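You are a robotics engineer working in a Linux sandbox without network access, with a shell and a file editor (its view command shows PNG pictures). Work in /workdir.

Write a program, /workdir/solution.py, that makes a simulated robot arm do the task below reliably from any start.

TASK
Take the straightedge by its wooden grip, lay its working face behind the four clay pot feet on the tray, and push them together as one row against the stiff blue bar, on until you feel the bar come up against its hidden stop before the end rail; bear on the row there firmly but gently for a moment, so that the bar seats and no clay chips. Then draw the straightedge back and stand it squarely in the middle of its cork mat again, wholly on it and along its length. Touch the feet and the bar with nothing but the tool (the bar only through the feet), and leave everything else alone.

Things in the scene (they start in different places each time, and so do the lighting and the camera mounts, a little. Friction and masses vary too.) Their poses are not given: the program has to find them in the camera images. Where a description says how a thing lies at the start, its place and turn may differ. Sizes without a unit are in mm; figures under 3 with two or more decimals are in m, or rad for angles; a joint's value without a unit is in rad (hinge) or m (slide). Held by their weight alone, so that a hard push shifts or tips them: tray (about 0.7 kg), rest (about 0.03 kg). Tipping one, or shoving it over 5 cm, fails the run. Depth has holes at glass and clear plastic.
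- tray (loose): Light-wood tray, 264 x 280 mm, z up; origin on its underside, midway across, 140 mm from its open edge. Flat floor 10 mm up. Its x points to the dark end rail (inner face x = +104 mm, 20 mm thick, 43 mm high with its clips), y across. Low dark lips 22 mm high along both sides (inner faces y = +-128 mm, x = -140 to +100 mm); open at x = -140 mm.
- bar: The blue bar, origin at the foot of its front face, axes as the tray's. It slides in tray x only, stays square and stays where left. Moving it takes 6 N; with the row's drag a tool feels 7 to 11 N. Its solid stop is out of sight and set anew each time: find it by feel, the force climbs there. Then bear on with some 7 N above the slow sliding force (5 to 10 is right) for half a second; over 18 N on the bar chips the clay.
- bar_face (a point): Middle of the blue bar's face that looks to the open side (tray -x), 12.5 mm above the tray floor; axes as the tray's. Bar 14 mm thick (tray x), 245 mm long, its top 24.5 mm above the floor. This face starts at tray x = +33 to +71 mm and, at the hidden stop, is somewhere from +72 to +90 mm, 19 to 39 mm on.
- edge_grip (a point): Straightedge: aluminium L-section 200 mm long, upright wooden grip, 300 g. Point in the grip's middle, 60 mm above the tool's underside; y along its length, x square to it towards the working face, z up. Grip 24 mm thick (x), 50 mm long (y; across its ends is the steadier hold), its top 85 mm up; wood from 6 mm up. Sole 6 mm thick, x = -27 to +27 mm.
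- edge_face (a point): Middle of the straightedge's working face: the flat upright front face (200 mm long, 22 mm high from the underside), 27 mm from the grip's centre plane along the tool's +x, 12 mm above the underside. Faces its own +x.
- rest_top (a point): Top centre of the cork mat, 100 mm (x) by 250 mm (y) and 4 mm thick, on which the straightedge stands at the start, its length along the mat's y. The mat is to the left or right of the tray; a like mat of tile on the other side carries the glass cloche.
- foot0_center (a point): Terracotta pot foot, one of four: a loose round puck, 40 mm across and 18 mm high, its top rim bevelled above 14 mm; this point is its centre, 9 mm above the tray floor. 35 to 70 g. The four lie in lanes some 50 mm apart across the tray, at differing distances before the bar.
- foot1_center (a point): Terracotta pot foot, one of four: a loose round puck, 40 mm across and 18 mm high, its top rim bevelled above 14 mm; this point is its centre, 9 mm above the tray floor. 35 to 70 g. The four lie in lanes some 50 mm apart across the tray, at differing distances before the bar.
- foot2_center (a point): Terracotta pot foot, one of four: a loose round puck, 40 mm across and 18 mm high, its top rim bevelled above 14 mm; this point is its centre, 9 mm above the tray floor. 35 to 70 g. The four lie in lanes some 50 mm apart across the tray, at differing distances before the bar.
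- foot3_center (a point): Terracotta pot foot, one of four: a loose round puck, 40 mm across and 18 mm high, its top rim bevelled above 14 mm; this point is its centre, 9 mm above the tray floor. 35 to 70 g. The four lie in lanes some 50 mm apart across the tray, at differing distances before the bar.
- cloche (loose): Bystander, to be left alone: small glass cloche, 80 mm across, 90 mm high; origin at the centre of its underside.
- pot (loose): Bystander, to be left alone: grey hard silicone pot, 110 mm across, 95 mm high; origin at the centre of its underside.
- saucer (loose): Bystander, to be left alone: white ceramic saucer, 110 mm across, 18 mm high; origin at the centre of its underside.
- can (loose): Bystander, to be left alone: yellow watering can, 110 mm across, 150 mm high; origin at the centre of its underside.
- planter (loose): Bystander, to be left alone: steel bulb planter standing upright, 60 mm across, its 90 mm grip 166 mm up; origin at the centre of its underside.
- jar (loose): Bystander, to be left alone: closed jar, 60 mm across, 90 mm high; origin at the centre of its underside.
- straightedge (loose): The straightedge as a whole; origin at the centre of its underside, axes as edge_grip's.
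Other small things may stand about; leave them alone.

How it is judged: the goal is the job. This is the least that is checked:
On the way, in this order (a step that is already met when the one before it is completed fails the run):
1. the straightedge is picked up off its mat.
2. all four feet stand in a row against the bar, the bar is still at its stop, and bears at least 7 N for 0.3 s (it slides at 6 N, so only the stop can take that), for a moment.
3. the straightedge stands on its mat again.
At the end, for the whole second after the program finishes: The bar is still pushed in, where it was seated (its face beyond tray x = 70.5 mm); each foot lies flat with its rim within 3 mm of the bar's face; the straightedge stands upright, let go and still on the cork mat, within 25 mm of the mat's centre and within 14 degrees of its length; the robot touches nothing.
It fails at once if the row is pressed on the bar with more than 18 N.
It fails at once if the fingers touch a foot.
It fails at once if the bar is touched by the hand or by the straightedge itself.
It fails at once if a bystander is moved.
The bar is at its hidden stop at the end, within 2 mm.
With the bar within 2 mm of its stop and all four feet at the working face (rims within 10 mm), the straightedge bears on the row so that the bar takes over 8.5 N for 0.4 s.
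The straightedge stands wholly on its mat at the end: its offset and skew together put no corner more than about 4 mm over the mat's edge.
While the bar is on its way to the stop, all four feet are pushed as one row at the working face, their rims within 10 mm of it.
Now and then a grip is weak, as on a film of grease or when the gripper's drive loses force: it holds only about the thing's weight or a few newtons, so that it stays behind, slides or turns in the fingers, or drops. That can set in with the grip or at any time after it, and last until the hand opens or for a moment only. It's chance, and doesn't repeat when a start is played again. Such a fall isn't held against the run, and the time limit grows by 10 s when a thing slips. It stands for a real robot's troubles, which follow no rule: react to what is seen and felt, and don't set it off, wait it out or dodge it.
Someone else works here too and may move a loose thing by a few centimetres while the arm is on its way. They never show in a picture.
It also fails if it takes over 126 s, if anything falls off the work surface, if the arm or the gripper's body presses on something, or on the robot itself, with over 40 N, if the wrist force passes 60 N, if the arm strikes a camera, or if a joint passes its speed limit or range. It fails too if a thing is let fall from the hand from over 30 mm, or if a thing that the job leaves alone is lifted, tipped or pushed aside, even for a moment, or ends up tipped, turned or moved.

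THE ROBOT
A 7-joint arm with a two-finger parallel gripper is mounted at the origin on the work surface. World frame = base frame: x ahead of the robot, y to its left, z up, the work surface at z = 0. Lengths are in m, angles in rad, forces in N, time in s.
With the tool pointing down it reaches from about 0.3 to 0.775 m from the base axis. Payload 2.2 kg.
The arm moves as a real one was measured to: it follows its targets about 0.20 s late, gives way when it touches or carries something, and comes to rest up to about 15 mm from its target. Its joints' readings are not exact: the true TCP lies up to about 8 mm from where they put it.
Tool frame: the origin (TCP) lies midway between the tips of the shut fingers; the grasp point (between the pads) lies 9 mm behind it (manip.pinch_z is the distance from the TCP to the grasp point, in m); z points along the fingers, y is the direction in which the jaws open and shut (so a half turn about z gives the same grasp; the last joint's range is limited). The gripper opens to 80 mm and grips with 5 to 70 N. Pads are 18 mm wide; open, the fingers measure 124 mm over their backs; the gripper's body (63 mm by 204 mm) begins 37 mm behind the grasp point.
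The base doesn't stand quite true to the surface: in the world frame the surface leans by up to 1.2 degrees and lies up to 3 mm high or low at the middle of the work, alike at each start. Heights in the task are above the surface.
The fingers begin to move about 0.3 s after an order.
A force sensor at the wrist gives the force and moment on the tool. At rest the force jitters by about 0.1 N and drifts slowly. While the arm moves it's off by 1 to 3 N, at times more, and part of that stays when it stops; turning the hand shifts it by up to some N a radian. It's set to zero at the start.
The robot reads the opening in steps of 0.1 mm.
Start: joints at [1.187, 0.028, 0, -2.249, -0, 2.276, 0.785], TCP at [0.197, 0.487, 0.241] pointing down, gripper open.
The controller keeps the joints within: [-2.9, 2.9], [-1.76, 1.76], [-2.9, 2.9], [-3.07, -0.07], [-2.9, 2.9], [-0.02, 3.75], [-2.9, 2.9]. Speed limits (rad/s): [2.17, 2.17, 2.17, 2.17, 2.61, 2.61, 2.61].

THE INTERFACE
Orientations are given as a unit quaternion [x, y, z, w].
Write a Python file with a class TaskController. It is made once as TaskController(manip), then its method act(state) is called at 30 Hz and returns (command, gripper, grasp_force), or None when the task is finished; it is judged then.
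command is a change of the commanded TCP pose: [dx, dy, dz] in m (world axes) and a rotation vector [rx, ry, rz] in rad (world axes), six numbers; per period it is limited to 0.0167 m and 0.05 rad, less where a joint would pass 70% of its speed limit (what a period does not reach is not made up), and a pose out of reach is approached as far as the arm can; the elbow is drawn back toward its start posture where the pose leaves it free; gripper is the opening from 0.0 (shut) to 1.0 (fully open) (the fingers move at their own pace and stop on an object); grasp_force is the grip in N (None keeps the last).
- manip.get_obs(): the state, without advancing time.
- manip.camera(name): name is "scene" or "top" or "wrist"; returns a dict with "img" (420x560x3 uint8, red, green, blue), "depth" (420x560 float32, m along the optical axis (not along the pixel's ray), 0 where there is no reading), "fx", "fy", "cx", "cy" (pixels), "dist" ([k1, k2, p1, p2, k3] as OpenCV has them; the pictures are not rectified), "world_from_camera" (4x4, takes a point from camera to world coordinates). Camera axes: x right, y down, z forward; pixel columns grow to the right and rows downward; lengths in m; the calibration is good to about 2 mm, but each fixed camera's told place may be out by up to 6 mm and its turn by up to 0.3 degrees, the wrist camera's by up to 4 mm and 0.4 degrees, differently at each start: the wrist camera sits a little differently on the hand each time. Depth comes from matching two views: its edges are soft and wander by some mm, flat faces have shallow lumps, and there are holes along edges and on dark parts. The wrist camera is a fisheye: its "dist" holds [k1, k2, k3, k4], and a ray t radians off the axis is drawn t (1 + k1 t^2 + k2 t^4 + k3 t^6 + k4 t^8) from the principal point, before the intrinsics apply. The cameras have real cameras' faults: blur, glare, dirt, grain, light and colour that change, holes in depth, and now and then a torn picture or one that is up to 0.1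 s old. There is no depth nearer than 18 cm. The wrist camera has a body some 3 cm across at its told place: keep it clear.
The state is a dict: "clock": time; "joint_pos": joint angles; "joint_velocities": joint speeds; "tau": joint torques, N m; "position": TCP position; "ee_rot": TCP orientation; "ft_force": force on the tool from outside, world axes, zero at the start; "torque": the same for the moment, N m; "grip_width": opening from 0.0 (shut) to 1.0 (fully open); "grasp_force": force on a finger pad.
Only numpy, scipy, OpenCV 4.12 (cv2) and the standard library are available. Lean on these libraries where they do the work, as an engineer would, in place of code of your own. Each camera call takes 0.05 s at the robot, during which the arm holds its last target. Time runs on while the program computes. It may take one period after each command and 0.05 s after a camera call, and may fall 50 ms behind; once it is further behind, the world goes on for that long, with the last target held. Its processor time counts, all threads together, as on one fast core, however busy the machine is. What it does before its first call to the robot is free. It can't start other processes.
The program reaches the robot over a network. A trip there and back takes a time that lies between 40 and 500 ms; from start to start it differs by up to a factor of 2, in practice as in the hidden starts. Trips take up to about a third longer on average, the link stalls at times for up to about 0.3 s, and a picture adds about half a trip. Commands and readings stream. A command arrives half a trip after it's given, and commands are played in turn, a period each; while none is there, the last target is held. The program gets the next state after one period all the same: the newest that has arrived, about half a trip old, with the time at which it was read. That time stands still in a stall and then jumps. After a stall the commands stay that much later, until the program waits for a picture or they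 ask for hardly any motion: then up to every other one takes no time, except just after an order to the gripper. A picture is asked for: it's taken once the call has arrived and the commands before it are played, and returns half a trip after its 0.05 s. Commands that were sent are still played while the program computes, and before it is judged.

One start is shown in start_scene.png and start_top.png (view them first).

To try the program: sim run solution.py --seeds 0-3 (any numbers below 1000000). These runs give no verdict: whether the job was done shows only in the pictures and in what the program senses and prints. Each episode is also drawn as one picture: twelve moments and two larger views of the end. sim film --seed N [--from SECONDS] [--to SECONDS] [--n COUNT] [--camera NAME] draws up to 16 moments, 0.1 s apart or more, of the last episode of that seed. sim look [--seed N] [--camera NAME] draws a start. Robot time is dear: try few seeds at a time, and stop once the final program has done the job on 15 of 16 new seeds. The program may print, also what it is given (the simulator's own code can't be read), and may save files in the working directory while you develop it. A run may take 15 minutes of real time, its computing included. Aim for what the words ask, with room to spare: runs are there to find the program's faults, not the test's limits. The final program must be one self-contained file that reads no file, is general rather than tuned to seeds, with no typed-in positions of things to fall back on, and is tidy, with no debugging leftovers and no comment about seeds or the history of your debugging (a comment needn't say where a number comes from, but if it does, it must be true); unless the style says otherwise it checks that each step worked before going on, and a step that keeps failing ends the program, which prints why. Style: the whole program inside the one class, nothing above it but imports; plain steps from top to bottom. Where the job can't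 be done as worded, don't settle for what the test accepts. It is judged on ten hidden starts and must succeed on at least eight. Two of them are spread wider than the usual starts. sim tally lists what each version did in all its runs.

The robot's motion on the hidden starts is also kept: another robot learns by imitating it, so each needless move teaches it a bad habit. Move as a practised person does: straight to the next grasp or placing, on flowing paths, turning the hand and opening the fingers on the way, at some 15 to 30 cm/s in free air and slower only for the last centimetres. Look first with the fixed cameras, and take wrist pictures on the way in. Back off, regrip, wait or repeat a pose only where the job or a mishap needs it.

View /workdir/start_scene.png

View /workdir/start_top.png

```bash
cd /workdir; ls -la; sim --help; sim run --help; sim look --help; sim film --help; nproc; python3 -V
```

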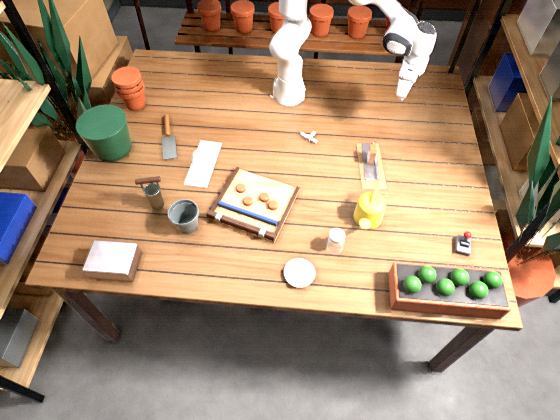

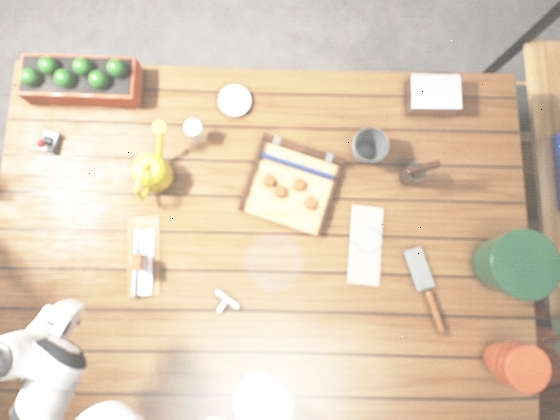

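```text
total 700
drwxr-xr-x  3 agent agent   4096 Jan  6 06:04 .
drwxr-xr-x 23 root  root    4096 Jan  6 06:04 ..
drwxr-xr-x  2 agent agent   4096 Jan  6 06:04 pics
-rw-r--r--  1 agent agent 399623 Jan  1  1970 start_scene.png
-rw-r--r--  1 agent agent 303095 Jan  1  1970 start_top.png
usage: sim [-h] {run,look,film,tally} ...

positional arguments:
  {run,look,film,tally}

options:
  -h, --help            show this help message and exit
usage: sim run [-h] [--seeds SEEDS] [--film] program

positional arguments:
  program

options:
  -h, --help     show this help message and exit
  --seeds SEEDS
  --film
usage: sim look [-h] [--seed SEED] [--camera CAMERA]

options:
  -h, --help       show this help message and exit
  --seed SEED
  --camera CAMERA
usage: sim film [-h] [--seed SEED] [--from START] [--to STOP] [--n N]
                [--camera CAMERA]

options:
  -h, --help       show this help message and exit
  --seed SEED
  --from START
  --to STOP
  --n N
  --camera CAMERA
4
Python 3.13.15
```

```bash
cd /workdir; mkdir -p data; cat > cap.py <<'E'
import numpy as np, pickle, os, time
class TaskController:
    def __init__(s, m):
        s.m=m
    def act(s, st):
        d={'st':st}
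        print(st, s.m.pinch_z, [a for a in dir(s.m) if a[0]!='_'])
        for k in range(2):
          for n in ('top','scene','wrist'):
            d[n+str(k)]=s.m.camera(n); print(n, s.m.get_obs()['clock'])
        i=len(os.listdir('/workdir/data'))
        pickle.dump(d,open('/workdir/data/s%d_%d.pkl'%(i,int(time.time()*1000)%100000),'wb'))
        for n in ('top','scene','wrist'):
            print({k:v for k,v in d[n+'0'].items() if k not in('img','depth')})
        return None
E
sim run cap.py --seeds 0; ls data pics; sim tally
```

```text
seed 0: ran (4.91 s)
  peaks (forces smoothed over 0.04 s; joint_speed as a share of its limit): {'wrist_N': 0.05, 'joint_speed': 0.0}
  printed:
    {'clock': 0.0, 'joint_pos': array([ 1.18689840e+00,  2.84488860e-02,  1.02839678e-04, -2.24892895e+00,
           -1.11025489e-07,  2.27618532e+00,  7.85402892e-01]), 'joint_velocities': array([-2.09231637e-03, -9.80513577e-04, -1.27185894e-03,  5.08308264e-05,
            1.16964426e-03,  2.86218414e-03,  2.10455958e-04]), 'tau': array([-4.31637203e-01, -2.93285795e+01, -3.88656933e-01,  2.09310755e+01,
            4.79890517e-01,  2.28259924e+00,  2.34004153e-02]), 'position': array([0.19651481, 0.48664032, 0.24066175]), 'ee_rot': array([ 8.28989473e-01,  5.59263890e-01, -4.95085280e-04,  3.32291809e-04]), 'ft_force': array([0., 0., 0.]), 'torque': array([-0.00170309, -0.00110162, -0.00256172]), 'grasp_force': 0.0, 'grip_width': 1.000136645962733} 0.0088 ['MotionError', 'camera', 'get_obs', 'pinch_z']
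    top 0.4
    scene 1.0333
    wrist 1.575
    top 2.1583
    scene 2.8
    wrist 3.45
    {'fx': 424.375, 'fy': 424.375, 'cx': 271.625, 'cy': 191.5625, 'dist': array([ 0.16, -0.22,  0.  ,  0.  ,  0.  ]), 'world_from_camera': array([[-0.00732589, -0.98358948,  0.1802722 ,  0.36577407],
           [-0.99994818,  0.00848012,  0.00563287, -0.02513601],
           [-0.00706916, -0.1802216 , -0.98360063,  1.39334707],
           [ 0.        ,  0.        ,  0.        ,  1.        ]])}
    {'fx': 428.39124999999996, 'fy': 428.39124999999996, 'cx': 276.79625000000004, 'cy': 189.97875, 'dist': array([0., 0., 0., 0., 0.]), 'world_from_camera': array([[-0.12675327,  0.79315998, -0.59567681,  1.59939058],
           [ 0.99180477,  0.11104361, -0.06318721,  0.1083553 ],
           [ 0.01602854, -0.59880428, -0.80073499,  1.42053761],
           [ 0.        ,  0.        ,  0.        ,  1.        ]])}
    {'fx': 366.8875, 'fy': 366.625, 'cx': 279.5, 'cy': 209.5, 'dist': array([-0.012,  0.   ,  0.   ,  0.   ]), 'world_from_camera': array([[ 9.27165562e-01, -3.50625586e-01, -1.32006514e-01,
             2.44342270e-01],
           [-3.74651830e-01, -8.67861565e-01, -3.26270303e-01,
             5.50569328e-01],
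           [-1.64663291e-04,  3.51963071e-01, -9.36013873e-01,
             3.33841284e-01],
           [ 0.00000000e+00,  0.00000000e+00,  0.00000000e+00,
             1.00000000e+00]])}
1 run
data:
s0_16249.pkl

pics:
version 1, cap.py: 1 runs, on seeds 0; peak wrist force 0 N, highest fall 0 mm, largest shift of a thing to be left alone 0 mm
The program as it stands hasn't run.
```

```bash
cd /workdir; mv data/s0_* data/s0.pkl; cat > v.py <<'E'
import pickle,cv2,numpy as np,sys
d=pickle.load(open(sys.argv[1],'rb'))
rows=[]
for n in ('top0','scene0','wrist0'):
    c=d[n]; D=c['depth']
    v=D[D>0]; lo,hi=np.percentile(v,[1,80])
    dd=cv2.applyColorMap(np.clip((D-lo)/(hi-lo)*255,0,255).astype(np.uint8),cv2.COLORMAP_JET); dd[D==0]=0
    rows.append(np.hstack([c['img'][...,::-1],dd]))
cv2.imwrite('v.png',np.vstack(rows))
E
python3 v.py data/s0.pkl; sim look --seed 1; sim look --seed 1 --camera top; ls pics
```

View /workdir/v.png

```text
picture: /workdir/pics/look_1.png
picture: /workdir/pics/look_2.png
look_1.png
look_2.png
```

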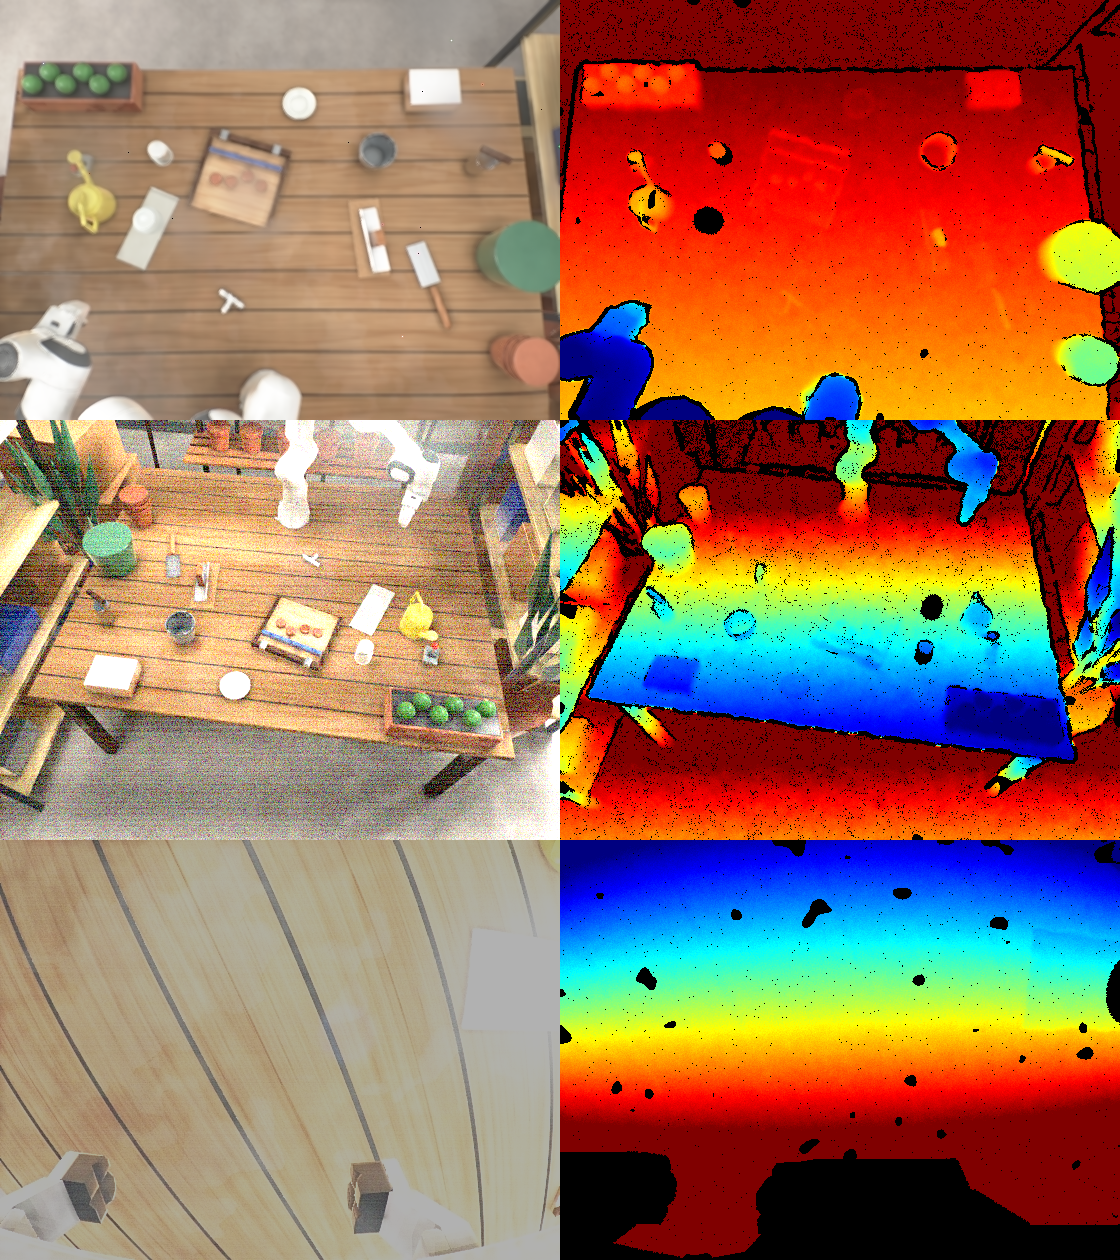

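```bash
cd /workdir; cat > cap.py <<'E'
import numpy as np, pickle, os, time
class TaskController:
    def __init__(s, m):
        s.m=m
    def act(s, st):
        d={'st':st}
        for n in ('top','scene','wrist'):
            d[n+'0']=s.m.camera(n); print(n, s.m.get_obs()['clock'])
        pickle.dump(d,open('/workdir/data/new_%d.pkl'%(time.time()*1000),'wb'))
        return None
E
for s in 1 2 3 4 5 6 7; do sim run cap.py --seeds $s | tr '\n' ' '; echo; mv data/new_* data/s$s.pkl; done
cat > geo.py <<'E'
import pickle,cv2,numpy as np
def K(c): return np.array([[c['fx'],0,c['cx']],[0,c['fy'],c['cy']],[0,0,1]])
def rays(c):
    u,v=np.meshgrid(np.arange(560.),np.arange(420.)); p=np.stack([u,v],-1).reshape(-1,1,2)
    d=np.asarray(c['dist'],float)
    r=cv2.fisheye.undistortPoints(p,K(c),d) if len(d)==4 else cv2.undistortPoints(p,K(c),d)
    return np.dstack([r.reshape(420,560,2),np.ones((420,560))])
def cloud(c):
    T=c['world_from_camera']; return (rays(c)*c['depth'][...,None])@T[:3,:3].T+T[:3,3]
def proj(c,P):
    T=c['world_from_camera']; q=(P-T[:3,3])@T[:3,:3]; x=q[...,0]/q[...,2]; y=q[...,1]/q[...,2]
    d=c['dist']; r2=x*x+y*y
    if len(d)==4:
        r=np.sqrt(r2)+1e-9;t=np.arctan(r); s=t*(1+d[0]*t*t)/r
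    else: s=1+d[0]*r2+d[1]*r2*r2
    return (c['fx']*x*s+c['cx']).astype('f4'),(c['fy']*y*s+c['cy']).astype('f4')
def plane(c):
    P=cloud(c); m=(c['depth']>0)&(abs(P[...,2])<.03)&(P[...,0]>.15)&(P[...,0]<.85)&(abs(P[...,1])<.6)
    Q=P[m]; A=np.c_[Q[:,:2],np.ones(len(Q))]; k=np.ones(len(Q),bool)
    for t in (.01,.006,.004,.003):
        w=np.linalg.lstsq(A[k],Q[k,2],rcond=None)[0]; k=abs(A@w-Q[:,2])<t
    return w,P
E
cat > v2.py <<'E'
from geo import *
rows=[]
import sys
for s in sys.argv[1:]:
    d=pickle.load(open(f'data/s{s}.pkl','rb')); row=[]
    X,Y=np.meshgrid(np.arange(.9,.2,-.002),np.arange(.6,-.6,-.002),indexing='ij')
    for n in ('top0','scene0'):
        c=d[n]; w,P=plane(c); print(s,n,w.round(4),c['world_from_camera'][:3,3].round(2))
        u,v=proj(c,np.dstack([X,Y,X*w[0]+Y*w[1]+w[2]+.01]))
        row.append(cv2.remap(c['img'][...,::-1].copy(),u,v,cv2.INTER_CUBIC))
        if n=='top0':
            H=(P[...,2]-P[...,0]*w[0]-P[...,1]*w[1]-w[2]).astype('f4'); H[c['depth']==0]=-1
            h=cv2.remap(H,u,v,cv2.INTER_NEAREST); k=cv2.applyColorMap(np.clip((h+.005)/.06*255,0,255).astype('u1'),cv2.COLORMAP_JET);k[h<-.5]=0; row.append(k)
    rows.append(np.hstack(row))
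cv2.imwrite('v.png',np.vstack(rows))
E
python3 v2.py 4 5 6 7; cp v.png v1.png;python3 v2.py 0 1 2 3
```

View /workdir/v.png

View /workdir/v1.png

```text
seed 1: ran (2.43 s)   peaks (forces smoothed over 0.04 s; joint_speed as a share of its limit): {'wrist_N': 0.05, 'joint_speed': 0.0}   printed:     top 0.2833     scene 0.6     wrist 0.9583 1 run 
seed 2: ran (2.33 s)   peaks (forces smoothed over 0.04 s; joint_speed as a share of its limit): {'wrist_N': 0.05, 'joint_speed': 0.0}   printed:     top 0.2833     scene 0.6     wrist 0.925 1 run 
seed 3: ran (3.0 s)   peaks (forces smoothed over 0.04 s; joint_speed as a share of its limit): {'wrist_N': 0.05, 'joint_speed': 0.0}   printed:     top 0.4     scene 0.9083     wrist 1.5083 1 run 
seed 4: ran (2.58 s)   peaks (forces smoothed over 0.04 s; joint_speed as a share of its limit): {'wrist_N': 0.05, 'joint_speed': 0.0}   printed:     top 0.3167     scene 0.7917     wrist 1.175 1 run 
seed 5: ran (2.53 s)   peaks (forces smoothed over 0.04 s; joint_speed as a share of its limit): {'wrist_N': 0.05, 'joint_speed': 0.0}   printed:     top 0.4167     scene 0.775     wrist 1.1333 1 run 
seed 6: ran (2.69 s)   peaks (forces smoothed over 0.04 s; joint_speed as a share of its limit): {'wrist_N': 0.05, 'joint_speed': 0.0}   printed:     top 0.2583     scene 0.6917     wrist 1.2667 1 run 
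seed 7: ran (2.68 s)   peaks (forces smoothed over 0.04 s; joint_speed as a share of its limit): {'wrist_N': 0.05, 'joint_speed': 0.0}   printed:     top 0.3583     scene 0.8     wrist 1.2583 1 run 
4 top0 [-0.0131  0.0079  0.0123] [ 0.35 -0.03  1.42]
4 scene0 [-0.0158  0.0108  0.0177] [1.62 0.12 1.41]
5 top0 [-0.01    0.0081  0.0061] [ 0.36 -0.    1.41]
5 scene0 [-0.0142  0.007   0.0134] [1.61 0.1  1.41]
6 top0 [-0.0092  0.0035  0.0064] [ 0.39 -0.03  1.41]
6 scene0 [-0.0104  0.0077  0.0142] [1.6  0.1  1.41]
7 top0 [-0.0075  0.0074  0.0081] [ 0.35 -0.02  1.4 ]
7 scene0 [-0.0132  0.0088  0.019 ] [1.59 0.09 1.38]
0 top0 [-0.0111  0.0104  0.0091] [ 0.37 -0.03  1.39]
0 scene0 [-0.0154  0.0109  0.0183] [1.6  0.11 1.42]
1 top0 [-0.0121  0.0137  0.0064] [ 0.35 -0.01  1.41]
1 scene0 [-0.0099  0.0109  0.0054] [1.6  0.09 1.38]
2 top0 [-0.0072  0.0081  0.0117] [0.36 0.   1.42]
2 scene0 [-0.0118  0.0125  0.0089] [1.62 0.11 1.41]
3 top0 [-0.0117  0.0047  0.0181] [ 0.37 -0.01  1.42]
3 scene0 [-0.0092  0.0063  0.0103] [1.62 0.1  1.41]
```

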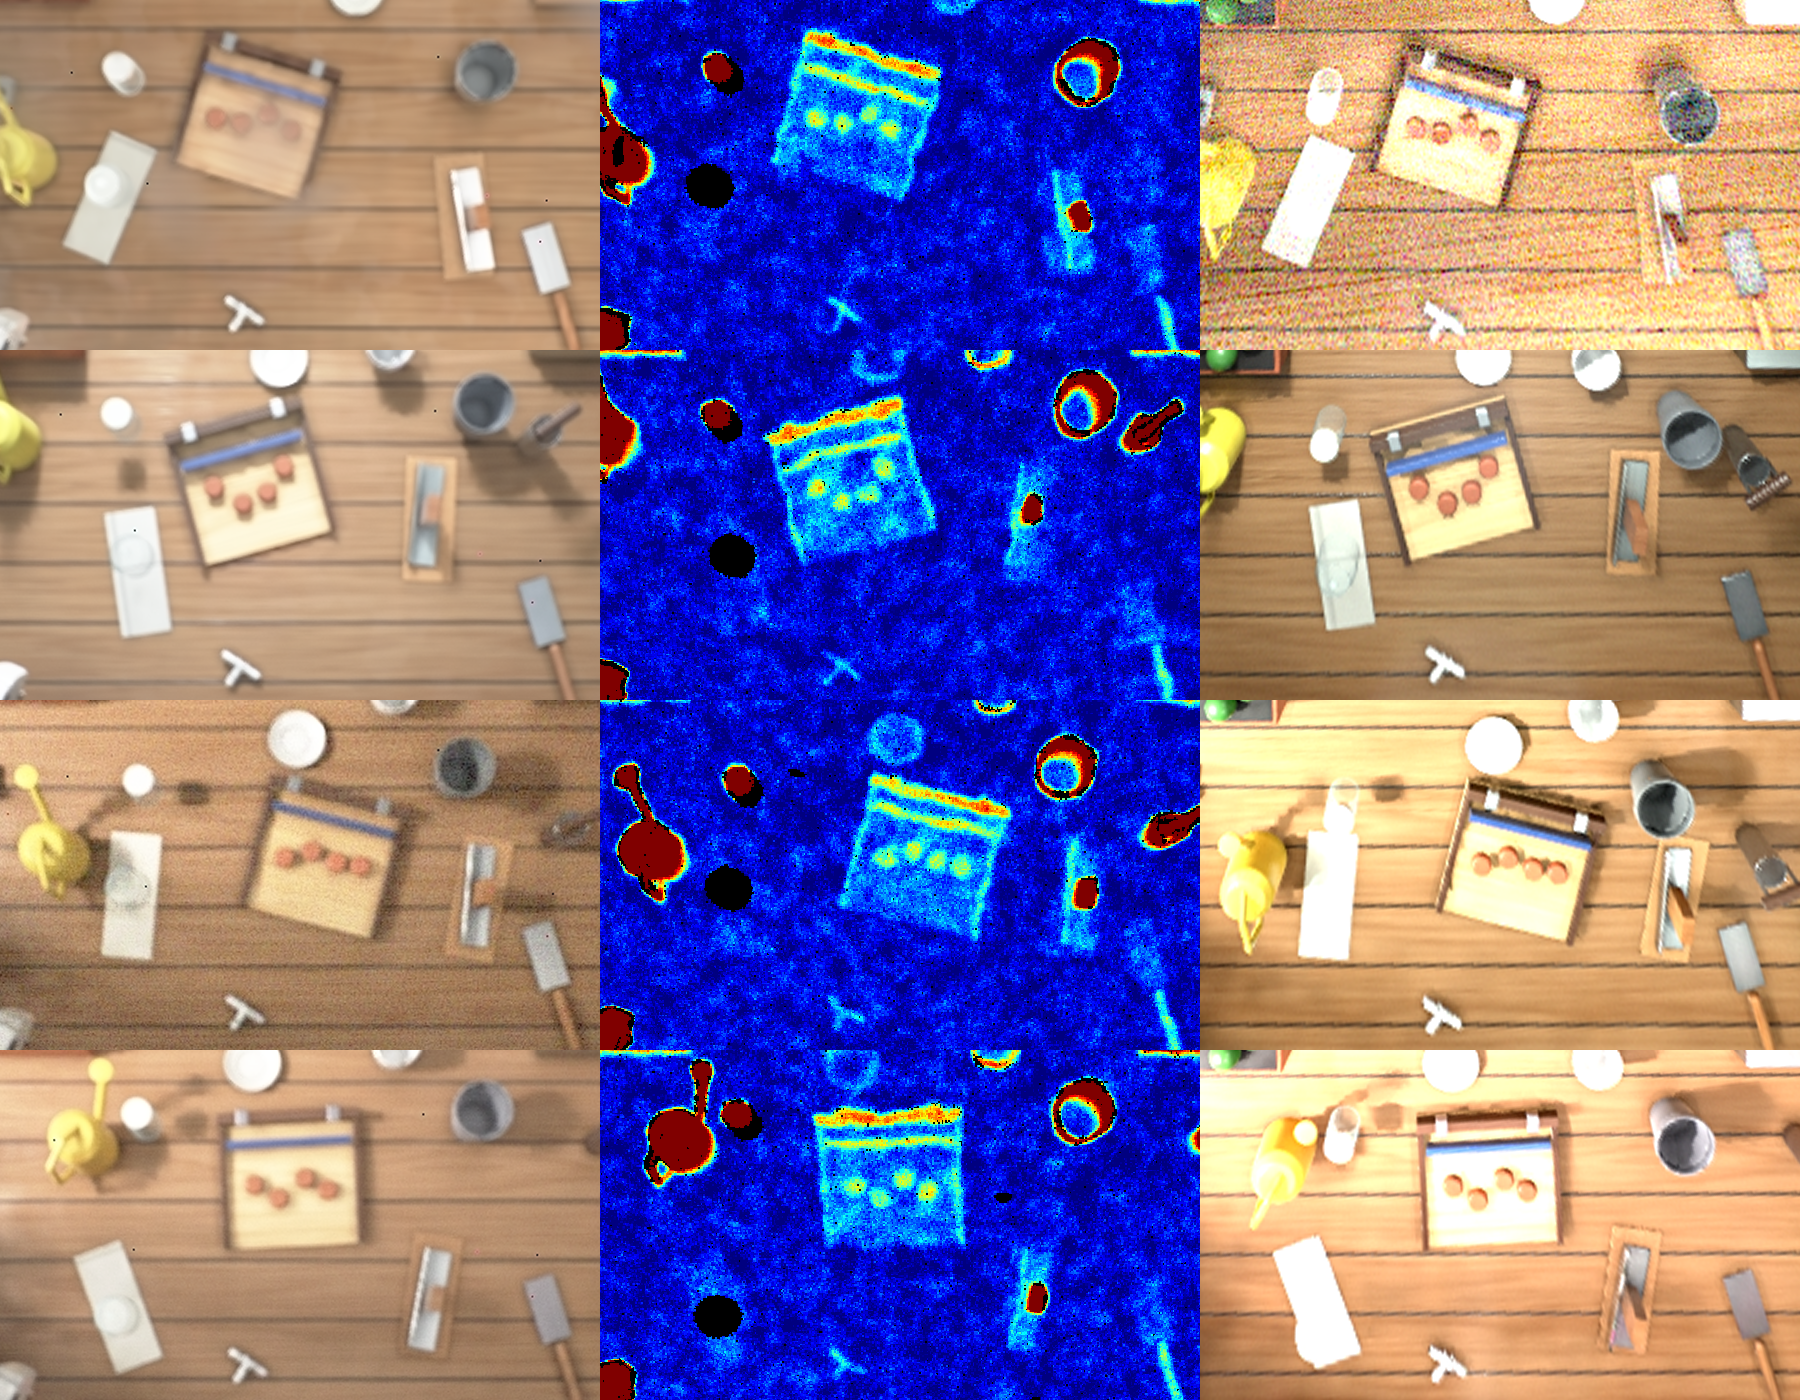

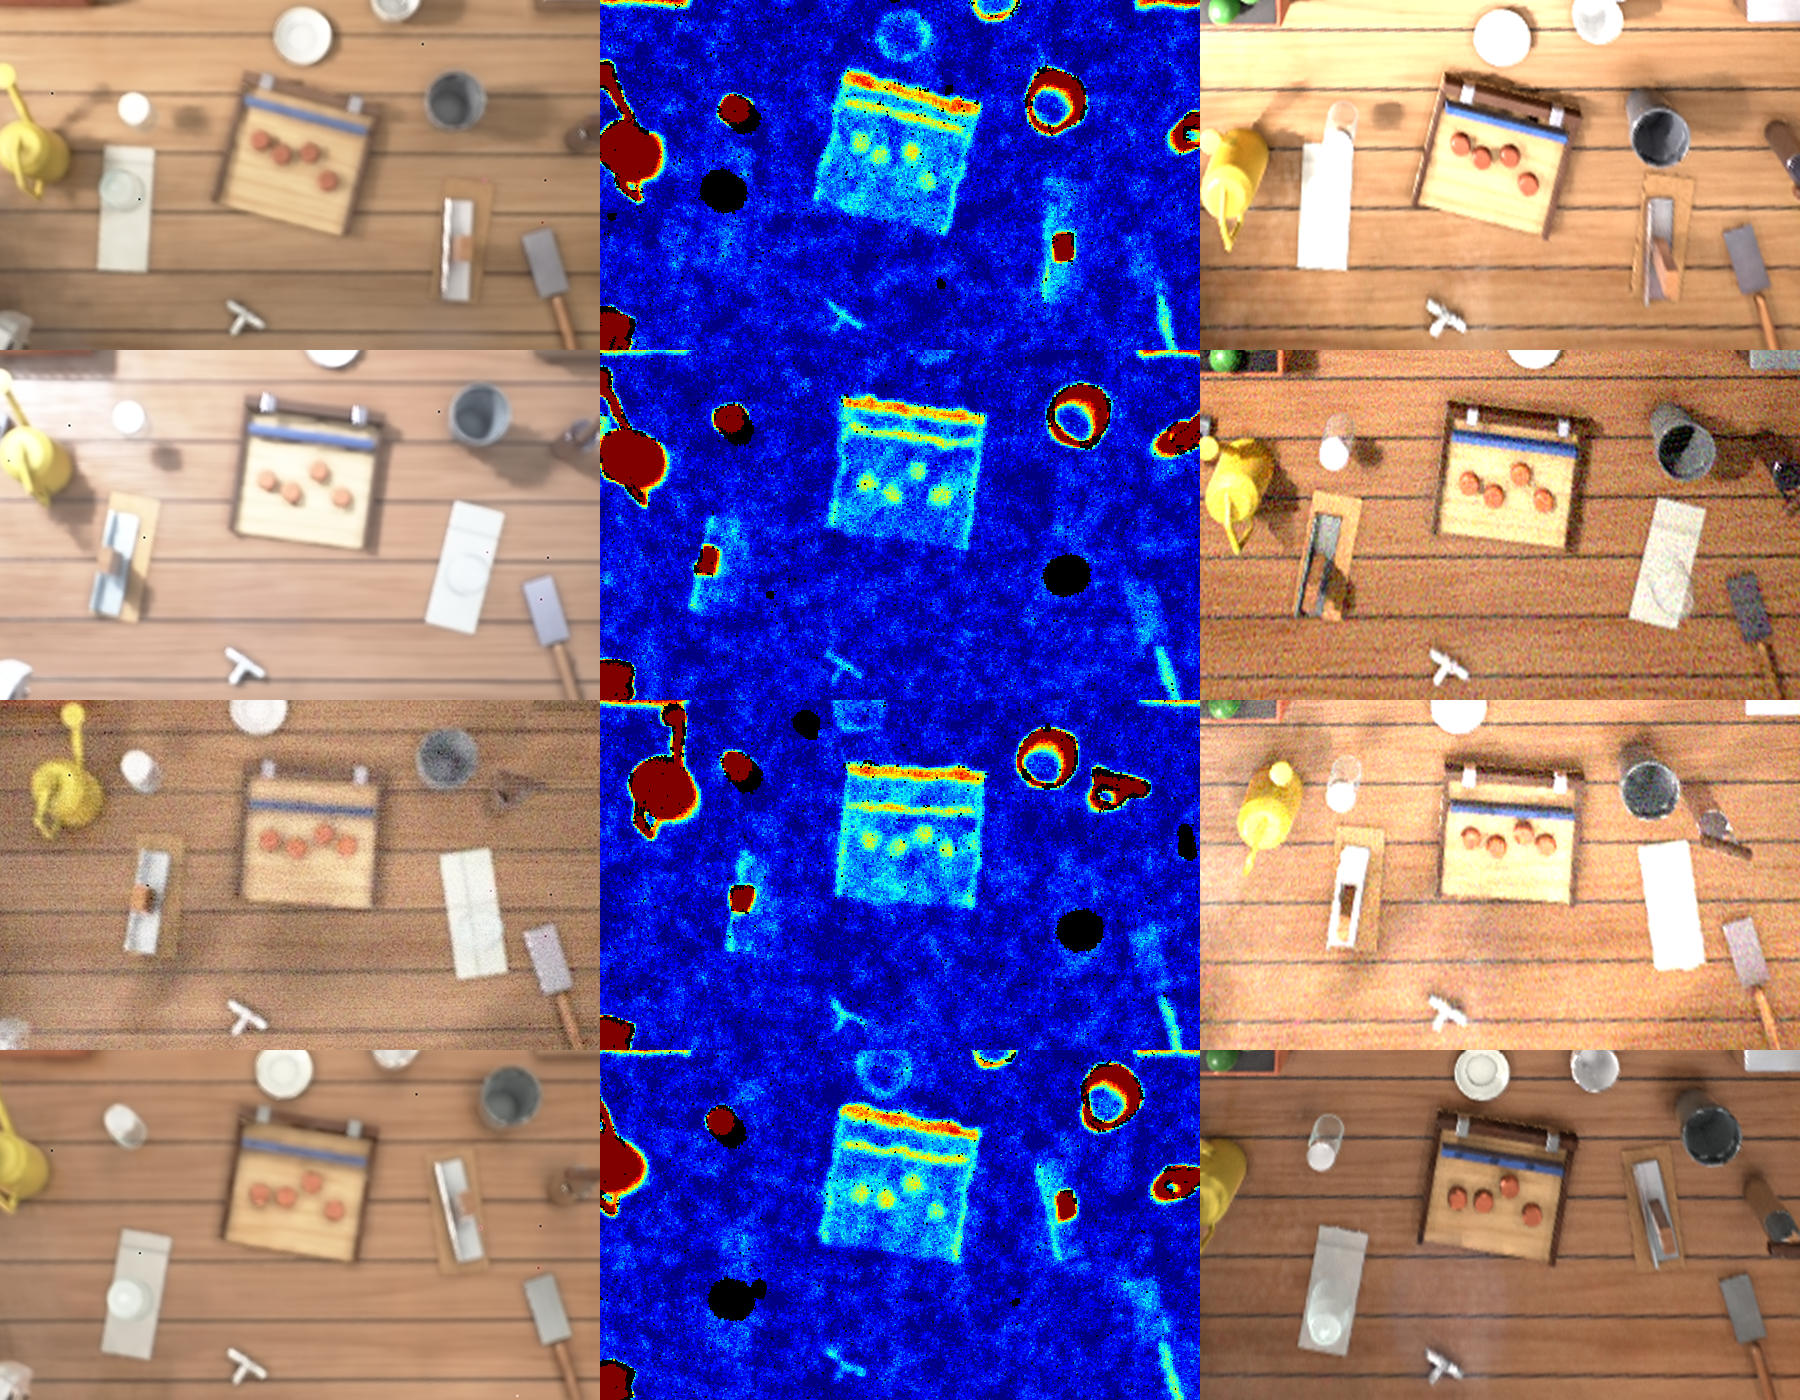

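```bash
cd /workdir; cat > coarse.py <<'E'
from geo import *
import time
TOOL=[(-.027,.027,-.1,.1,0,.006),(.021,.027,-.1,.1,0,.022),(-.012,.012,-.025,.025,0,.085)]
TRAY=[(-.14,.124,-.14,.14,0,.010),(-.14,.1,.128,.14,0,.022),(-.14,.1,-.14,-.128,0,.022),(.104,.124,-.14,.14,0,.04)]
cell=.004
def hmap(P):
    i=np.floor((P[:,0]-.1)/cell).astype(int); j=np.floor((P[:,1]+.7)/cell).astype(int)
    k=(i>=0)&(i<220)&(j>=0)&(j<350); idx=i[k]*350+j[k]
    n=np.bincount(idx,minlength=220*350).reshape(220,350).astype('f4'); s=np.bincount(idx,np.clip(P[k,2],-.01,.12),220*350).reshape(220,350).astype('f4')
    return cv2.GaussianBlur(s,(0,0),.7)/(cv2.GaussianBlur(n,(0,0),.7)+1e-3)
def search(H,boxes,half,z0,yaws):
    g=np.arange(-half,half+1)*cell; X,Y=np.meshgrid(g,g,indexing='ij'); out=[]
    for a in yaws:
        x=X*np.cos(a)+Y*np.sin(a); y=-X*np.sin(a)+Y*np.cos(a); T=np.zeros(X.shape,'f4')
        for b in boxes: T=np.maximum(T,((x>b[0])&(x<b[1])&(y>b[2])&(y<b[3]))*np.float32(b[5]+z0))
        r=cv2.matchTemplate(H,cv2.GaussianBlur(T,(0,0),1),cv2.TM_CCOEFF_NORMED); _,m,_,l=cv2.minMaxLoc(r)
        out.append((m,.1+(l[1]+half+.5)*cell,-.7+(l[0]+half+.5)*cell,np.degrees(a)))
    return np.array(sorted(out,reverse=True))
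if __name__=='__main__':
  for s in range(8):
    c=pickle.load(open(f'data/s{s}.pkl','rb'))['top0']; w,P=plane(c); P=P[c['depth']>0]; P[:,2]-=P[:,:2]@w[:2]+w[2]
    H=hmap(P); t=time.time()
    print(s,search(np.minimum(H,.045),TRAY,45,0,np.radians(np.arange(-60,61,5)))[0].round(3),search(np.minimum(H,.045),[b[:5]+(min(b[5],.041),) for b in TOOL],28,.004,np.radians(np.arange(-180,180,6)))[:3].round(3).tolist(),time.time()-t)
E
python3 coarse.py
```

```text
0 [  0.797   0.678   0.086 -15.   ] [[0.856, 0.462, -0.35, 102.0], [0.853, 0.462, -0.35, 96.0], [0.853, 0.462, -0.346, -78.0]] 0.08680987358093262
1 [ 0.812  0.646  0.102 15.   ] [[0.88, 0.574, -0.258, 84.0], [0.874, 0.574, -0.258, 78.0], [0.871, 0.574, -0.254, -96.0]] 0.08202648162841797
2 [  0.82    0.594  -0.05  -15.   ] [[0.841, 0.51, -0.354, -96.0], [0.837, 0.51, -0.358, 84.0], [0.825, 0.506, -0.354, -102.0]] 0.07983040809631348
3 [0.785 0.65  0.018 5.   ] [[0.875, 0.402, -0.266, 78.0], [0.873, 0.402, -0.266, 84.0], [0.871, 0.402, -0.262, -102.0]] 0.08125567436218262
4 [ 8.28e-01  6.02e-01  6.00e-03 -1.50e+01] [[0.869, 0.402, -0.318, 84.0], [0.863, 0.406, -0.314, -96.0], [0.859, 0.402, -0.322, 78.0]] 0.08661985397338867
5 [ 0.798  0.662 -0.014 -5.   ] [[0.872, 0.474, 0.374, 72.0], [0.87, 0.474, 0.374, 78.0], [0.866, 0.478, 0.378, -108.0]] 0.08395504951477051
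6 [ 0.829  0.638 -0.022 -5.   ] [[0.844, 0.502, 0.306, 78.0], [0.844, 0.502, 0.306, 84.0], [0.831, 0.498, 0.314, -102.0]] 0.08328485488891602
7 [ 8.28e-01  6.42e-01  2.00e-03 -1.00e+01] [[0.859, 0.582, -0.322, 102.0], [0.856, 0.582, -0.322, 96.0], [0.849, 0.582, -0.318, -78.0]] 0.08056235313415527
```

```bash
cd /workdir; cat > ex.py <<'E'
import sys; sys.path.insert(0,'/workdir')
from coarse import *
from scipy.spatial.transform import Rotation as Ro
def hand(y): return Ro.from_euler('z',y)*Ro.from_euler('x',np.pi)
class TaskController:
    def __init__(s,m): s.m=m; s.g=s.run(); s.log=[]; s.pics=[]; s.open=1.; s.tag=''
    def act(s,st):
        s.st=st
        if not s.log: s.p=st['position'].copy(); s.R=Ro.from_quat(st['ee_rot'])
        s.log.append(dict(st,cp=s.p.copy(),cq=s.R.as_quat(),tag=s.tag))
        r=next(s.g,None)
        if r is None:
            pickle.dump(dict(log=s.log,pics=s.pics),open('/workdir/data/ex.pkl','wb')); return None
        p,R=r; d=np.r_[p-s.p,(R*s.R.inv()).as_rotvec()]; s.p=p; s.R=R
        return d,s.open,60.
    def pic(s,n='wrist'):
        c=s.m.camera(n); c['st']=s.m.get_obs(); c['name']=n; c['tag']=s.tag; s.pics.append(c); return c
    def wait(s,T):
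        for i in range(int(T*30)): yield s.p,s.R
    def go(s,p,R,T):
        p0,R0=s.p,s.R; n=int(T*30); rv=(R*R0.inv()).as_rotvec()
        for i in range(1,n+1):
            t=i/n; u=t*t*(3-2*t); yield p0+(np.array(p)-p0)*u,Ro.from_rotvec(rv*u)*R0
    def fix(s,p,R):
        for k in range(2):
            yield from s.wait(.8)
            e=np.array(p)-s.st['position']; er=R*Ro.from_quat(s.st['ee_rot']).inv(); print(s.tag,(e*1e3).round(1),np.degrees(er.as_rotvec()).round(2),s.st['ft_force'].round(2))
            yield from s.go(s.p+e,er*s.R,.3)
        yield from s.wait(.6)
    def run(s):
        c=s.pic('top'); w,P=plane(c); P=P[c['depth']>0]; P[:,2]-=P[:,:2]@w[:2]+w[2]; H=np.minimum(hmap(P),.045)
        _,tx,ty,ta=search(H,TRAY,45,0,np.radians(np.arange(-30,31,2)))[0]
        _,x,y,a=search(H,[b[:5]+(min(b[5],.041),) for b in TOOL],28,.004,np.radians(np.arange(60,120,3)))[0]
        a=np.radians(a); ta=np.radians(ta); R=hand(a); s.tag='over'
        yield from s.go([x,y,.24],R,3.5); s.pic(); yield from s.fix([x,y,.24],R); s.pic()
        s.tag='low'; yield from s.go(s.p-[0,0,.07],R=s.R,T=.8); yield from s.fix([x,y,.17],R); s.pic()
        s.tag='down'; yield from s.go(s.p-[0,0,.115],R=s.R,T=1.5); yield from s.fix([x,y,.055],R); s.pic()
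        s.tag='grip'; s.open=0.; yield from s.wait(1.6); s.pic(); print(s.st['grip_width'],s.st['grasp_force'])
        s.tag='lift'; yield from s.go(s.p+[0,0,.07],s.R,1); yield from s.wait(1); s.pic()
        u=np.array([np.cos(ta),np.sin(ta),0]); t=np.array([tx,ty,0]); R=hand(ta)
        s.tag='carry'; q=t-.115*u; yield from s.go(q+[0,0,.12],R,2.5); s.pic(); yield from s.fix(q+[0,0,.12],R); s.pic(); s.pic('top'); s.pic('scene')
        s.tag='lower'; f0=s.st['ft_force'].copy()
        for i in range(200):
            if s.st['ft_force'][2]-f0[2]>3: break
            yield s.p-[0,0,.02/30],s.R
        yield from s.wait(1); s.pic(); s.tag='push'
        for i in range(600):
            f=-(s.st['ft_force']-f0)@u
            if f>19: break
            yield s.p+u*(.03 if i<100 else .012)/30,s.R
        s.tag='hold'; yield from s.wait(1); s.pic(); s.pic('top')
        s.tag='back'; yield from s.go(s.p-u*.05,s.R,1);yield from s.wait(1); s.pic()
        s.tag='up'; yield from s.go(s.p+[0,0,.07],s.R,1); yield from s.wait(.5);s.pic()
        s.tag='ret'; yield from s.go([x,y,.14],hand(a),2.5); yield from s.wait(.5);s.pic()
        yield from s.go([x,y,.09],hand(a),1); yield from s.wait(.5);s.pic()
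E
sim run ex.py --seeds 1
```

```text
seed 1: ran (55.98 s, 0.17 s of it while the program computed)
  peaks (forces smoothed over 0.04 s; joint_speed as a share of its limit): {'wrist_N': 24.9, 'joint_speed': 0.39}
  printed:
    over [ 1.2 -2.6  4.1] [-0.01  0.5   0.56] [0.59 0.52 0.22]
    over [-2.2  1.1  2.3] [-0.4   0.26 -1.06] [0.35 0.88 0.02]
    low [ 1.2 -0.5 -4. ] [-0.59 -1.21 -0.01] [0.74 0.64 0.04]
    low [-1.4  0.7 -1.2] [ 0.01 -0.01  0.02] [ 0.71  0.49 -0.11]
    down [ 5.9 -2.2 -0.7] [ 0.22 -0.1   0.05] [ 0.91  0.88 -0.06]
    down [ 0.  -0.  -1.1] [0.23 0.42 0.08] [ 0.7   0.66 -0.09]
    0.6200496894409938 59.5961231416004
    carry [-1.6 -0.9 10.9] [-0.15 -1.37 -0.72] [-3.02 -0.54 -3.06]
    carry [ 0.2 -0.6 -0.7] [-0.34 -0.07  0.23] [-3.14 -0.62 -3.08]
seed 1 drawn, picture: /workdir/pics/film_9_1.png
1 run
```

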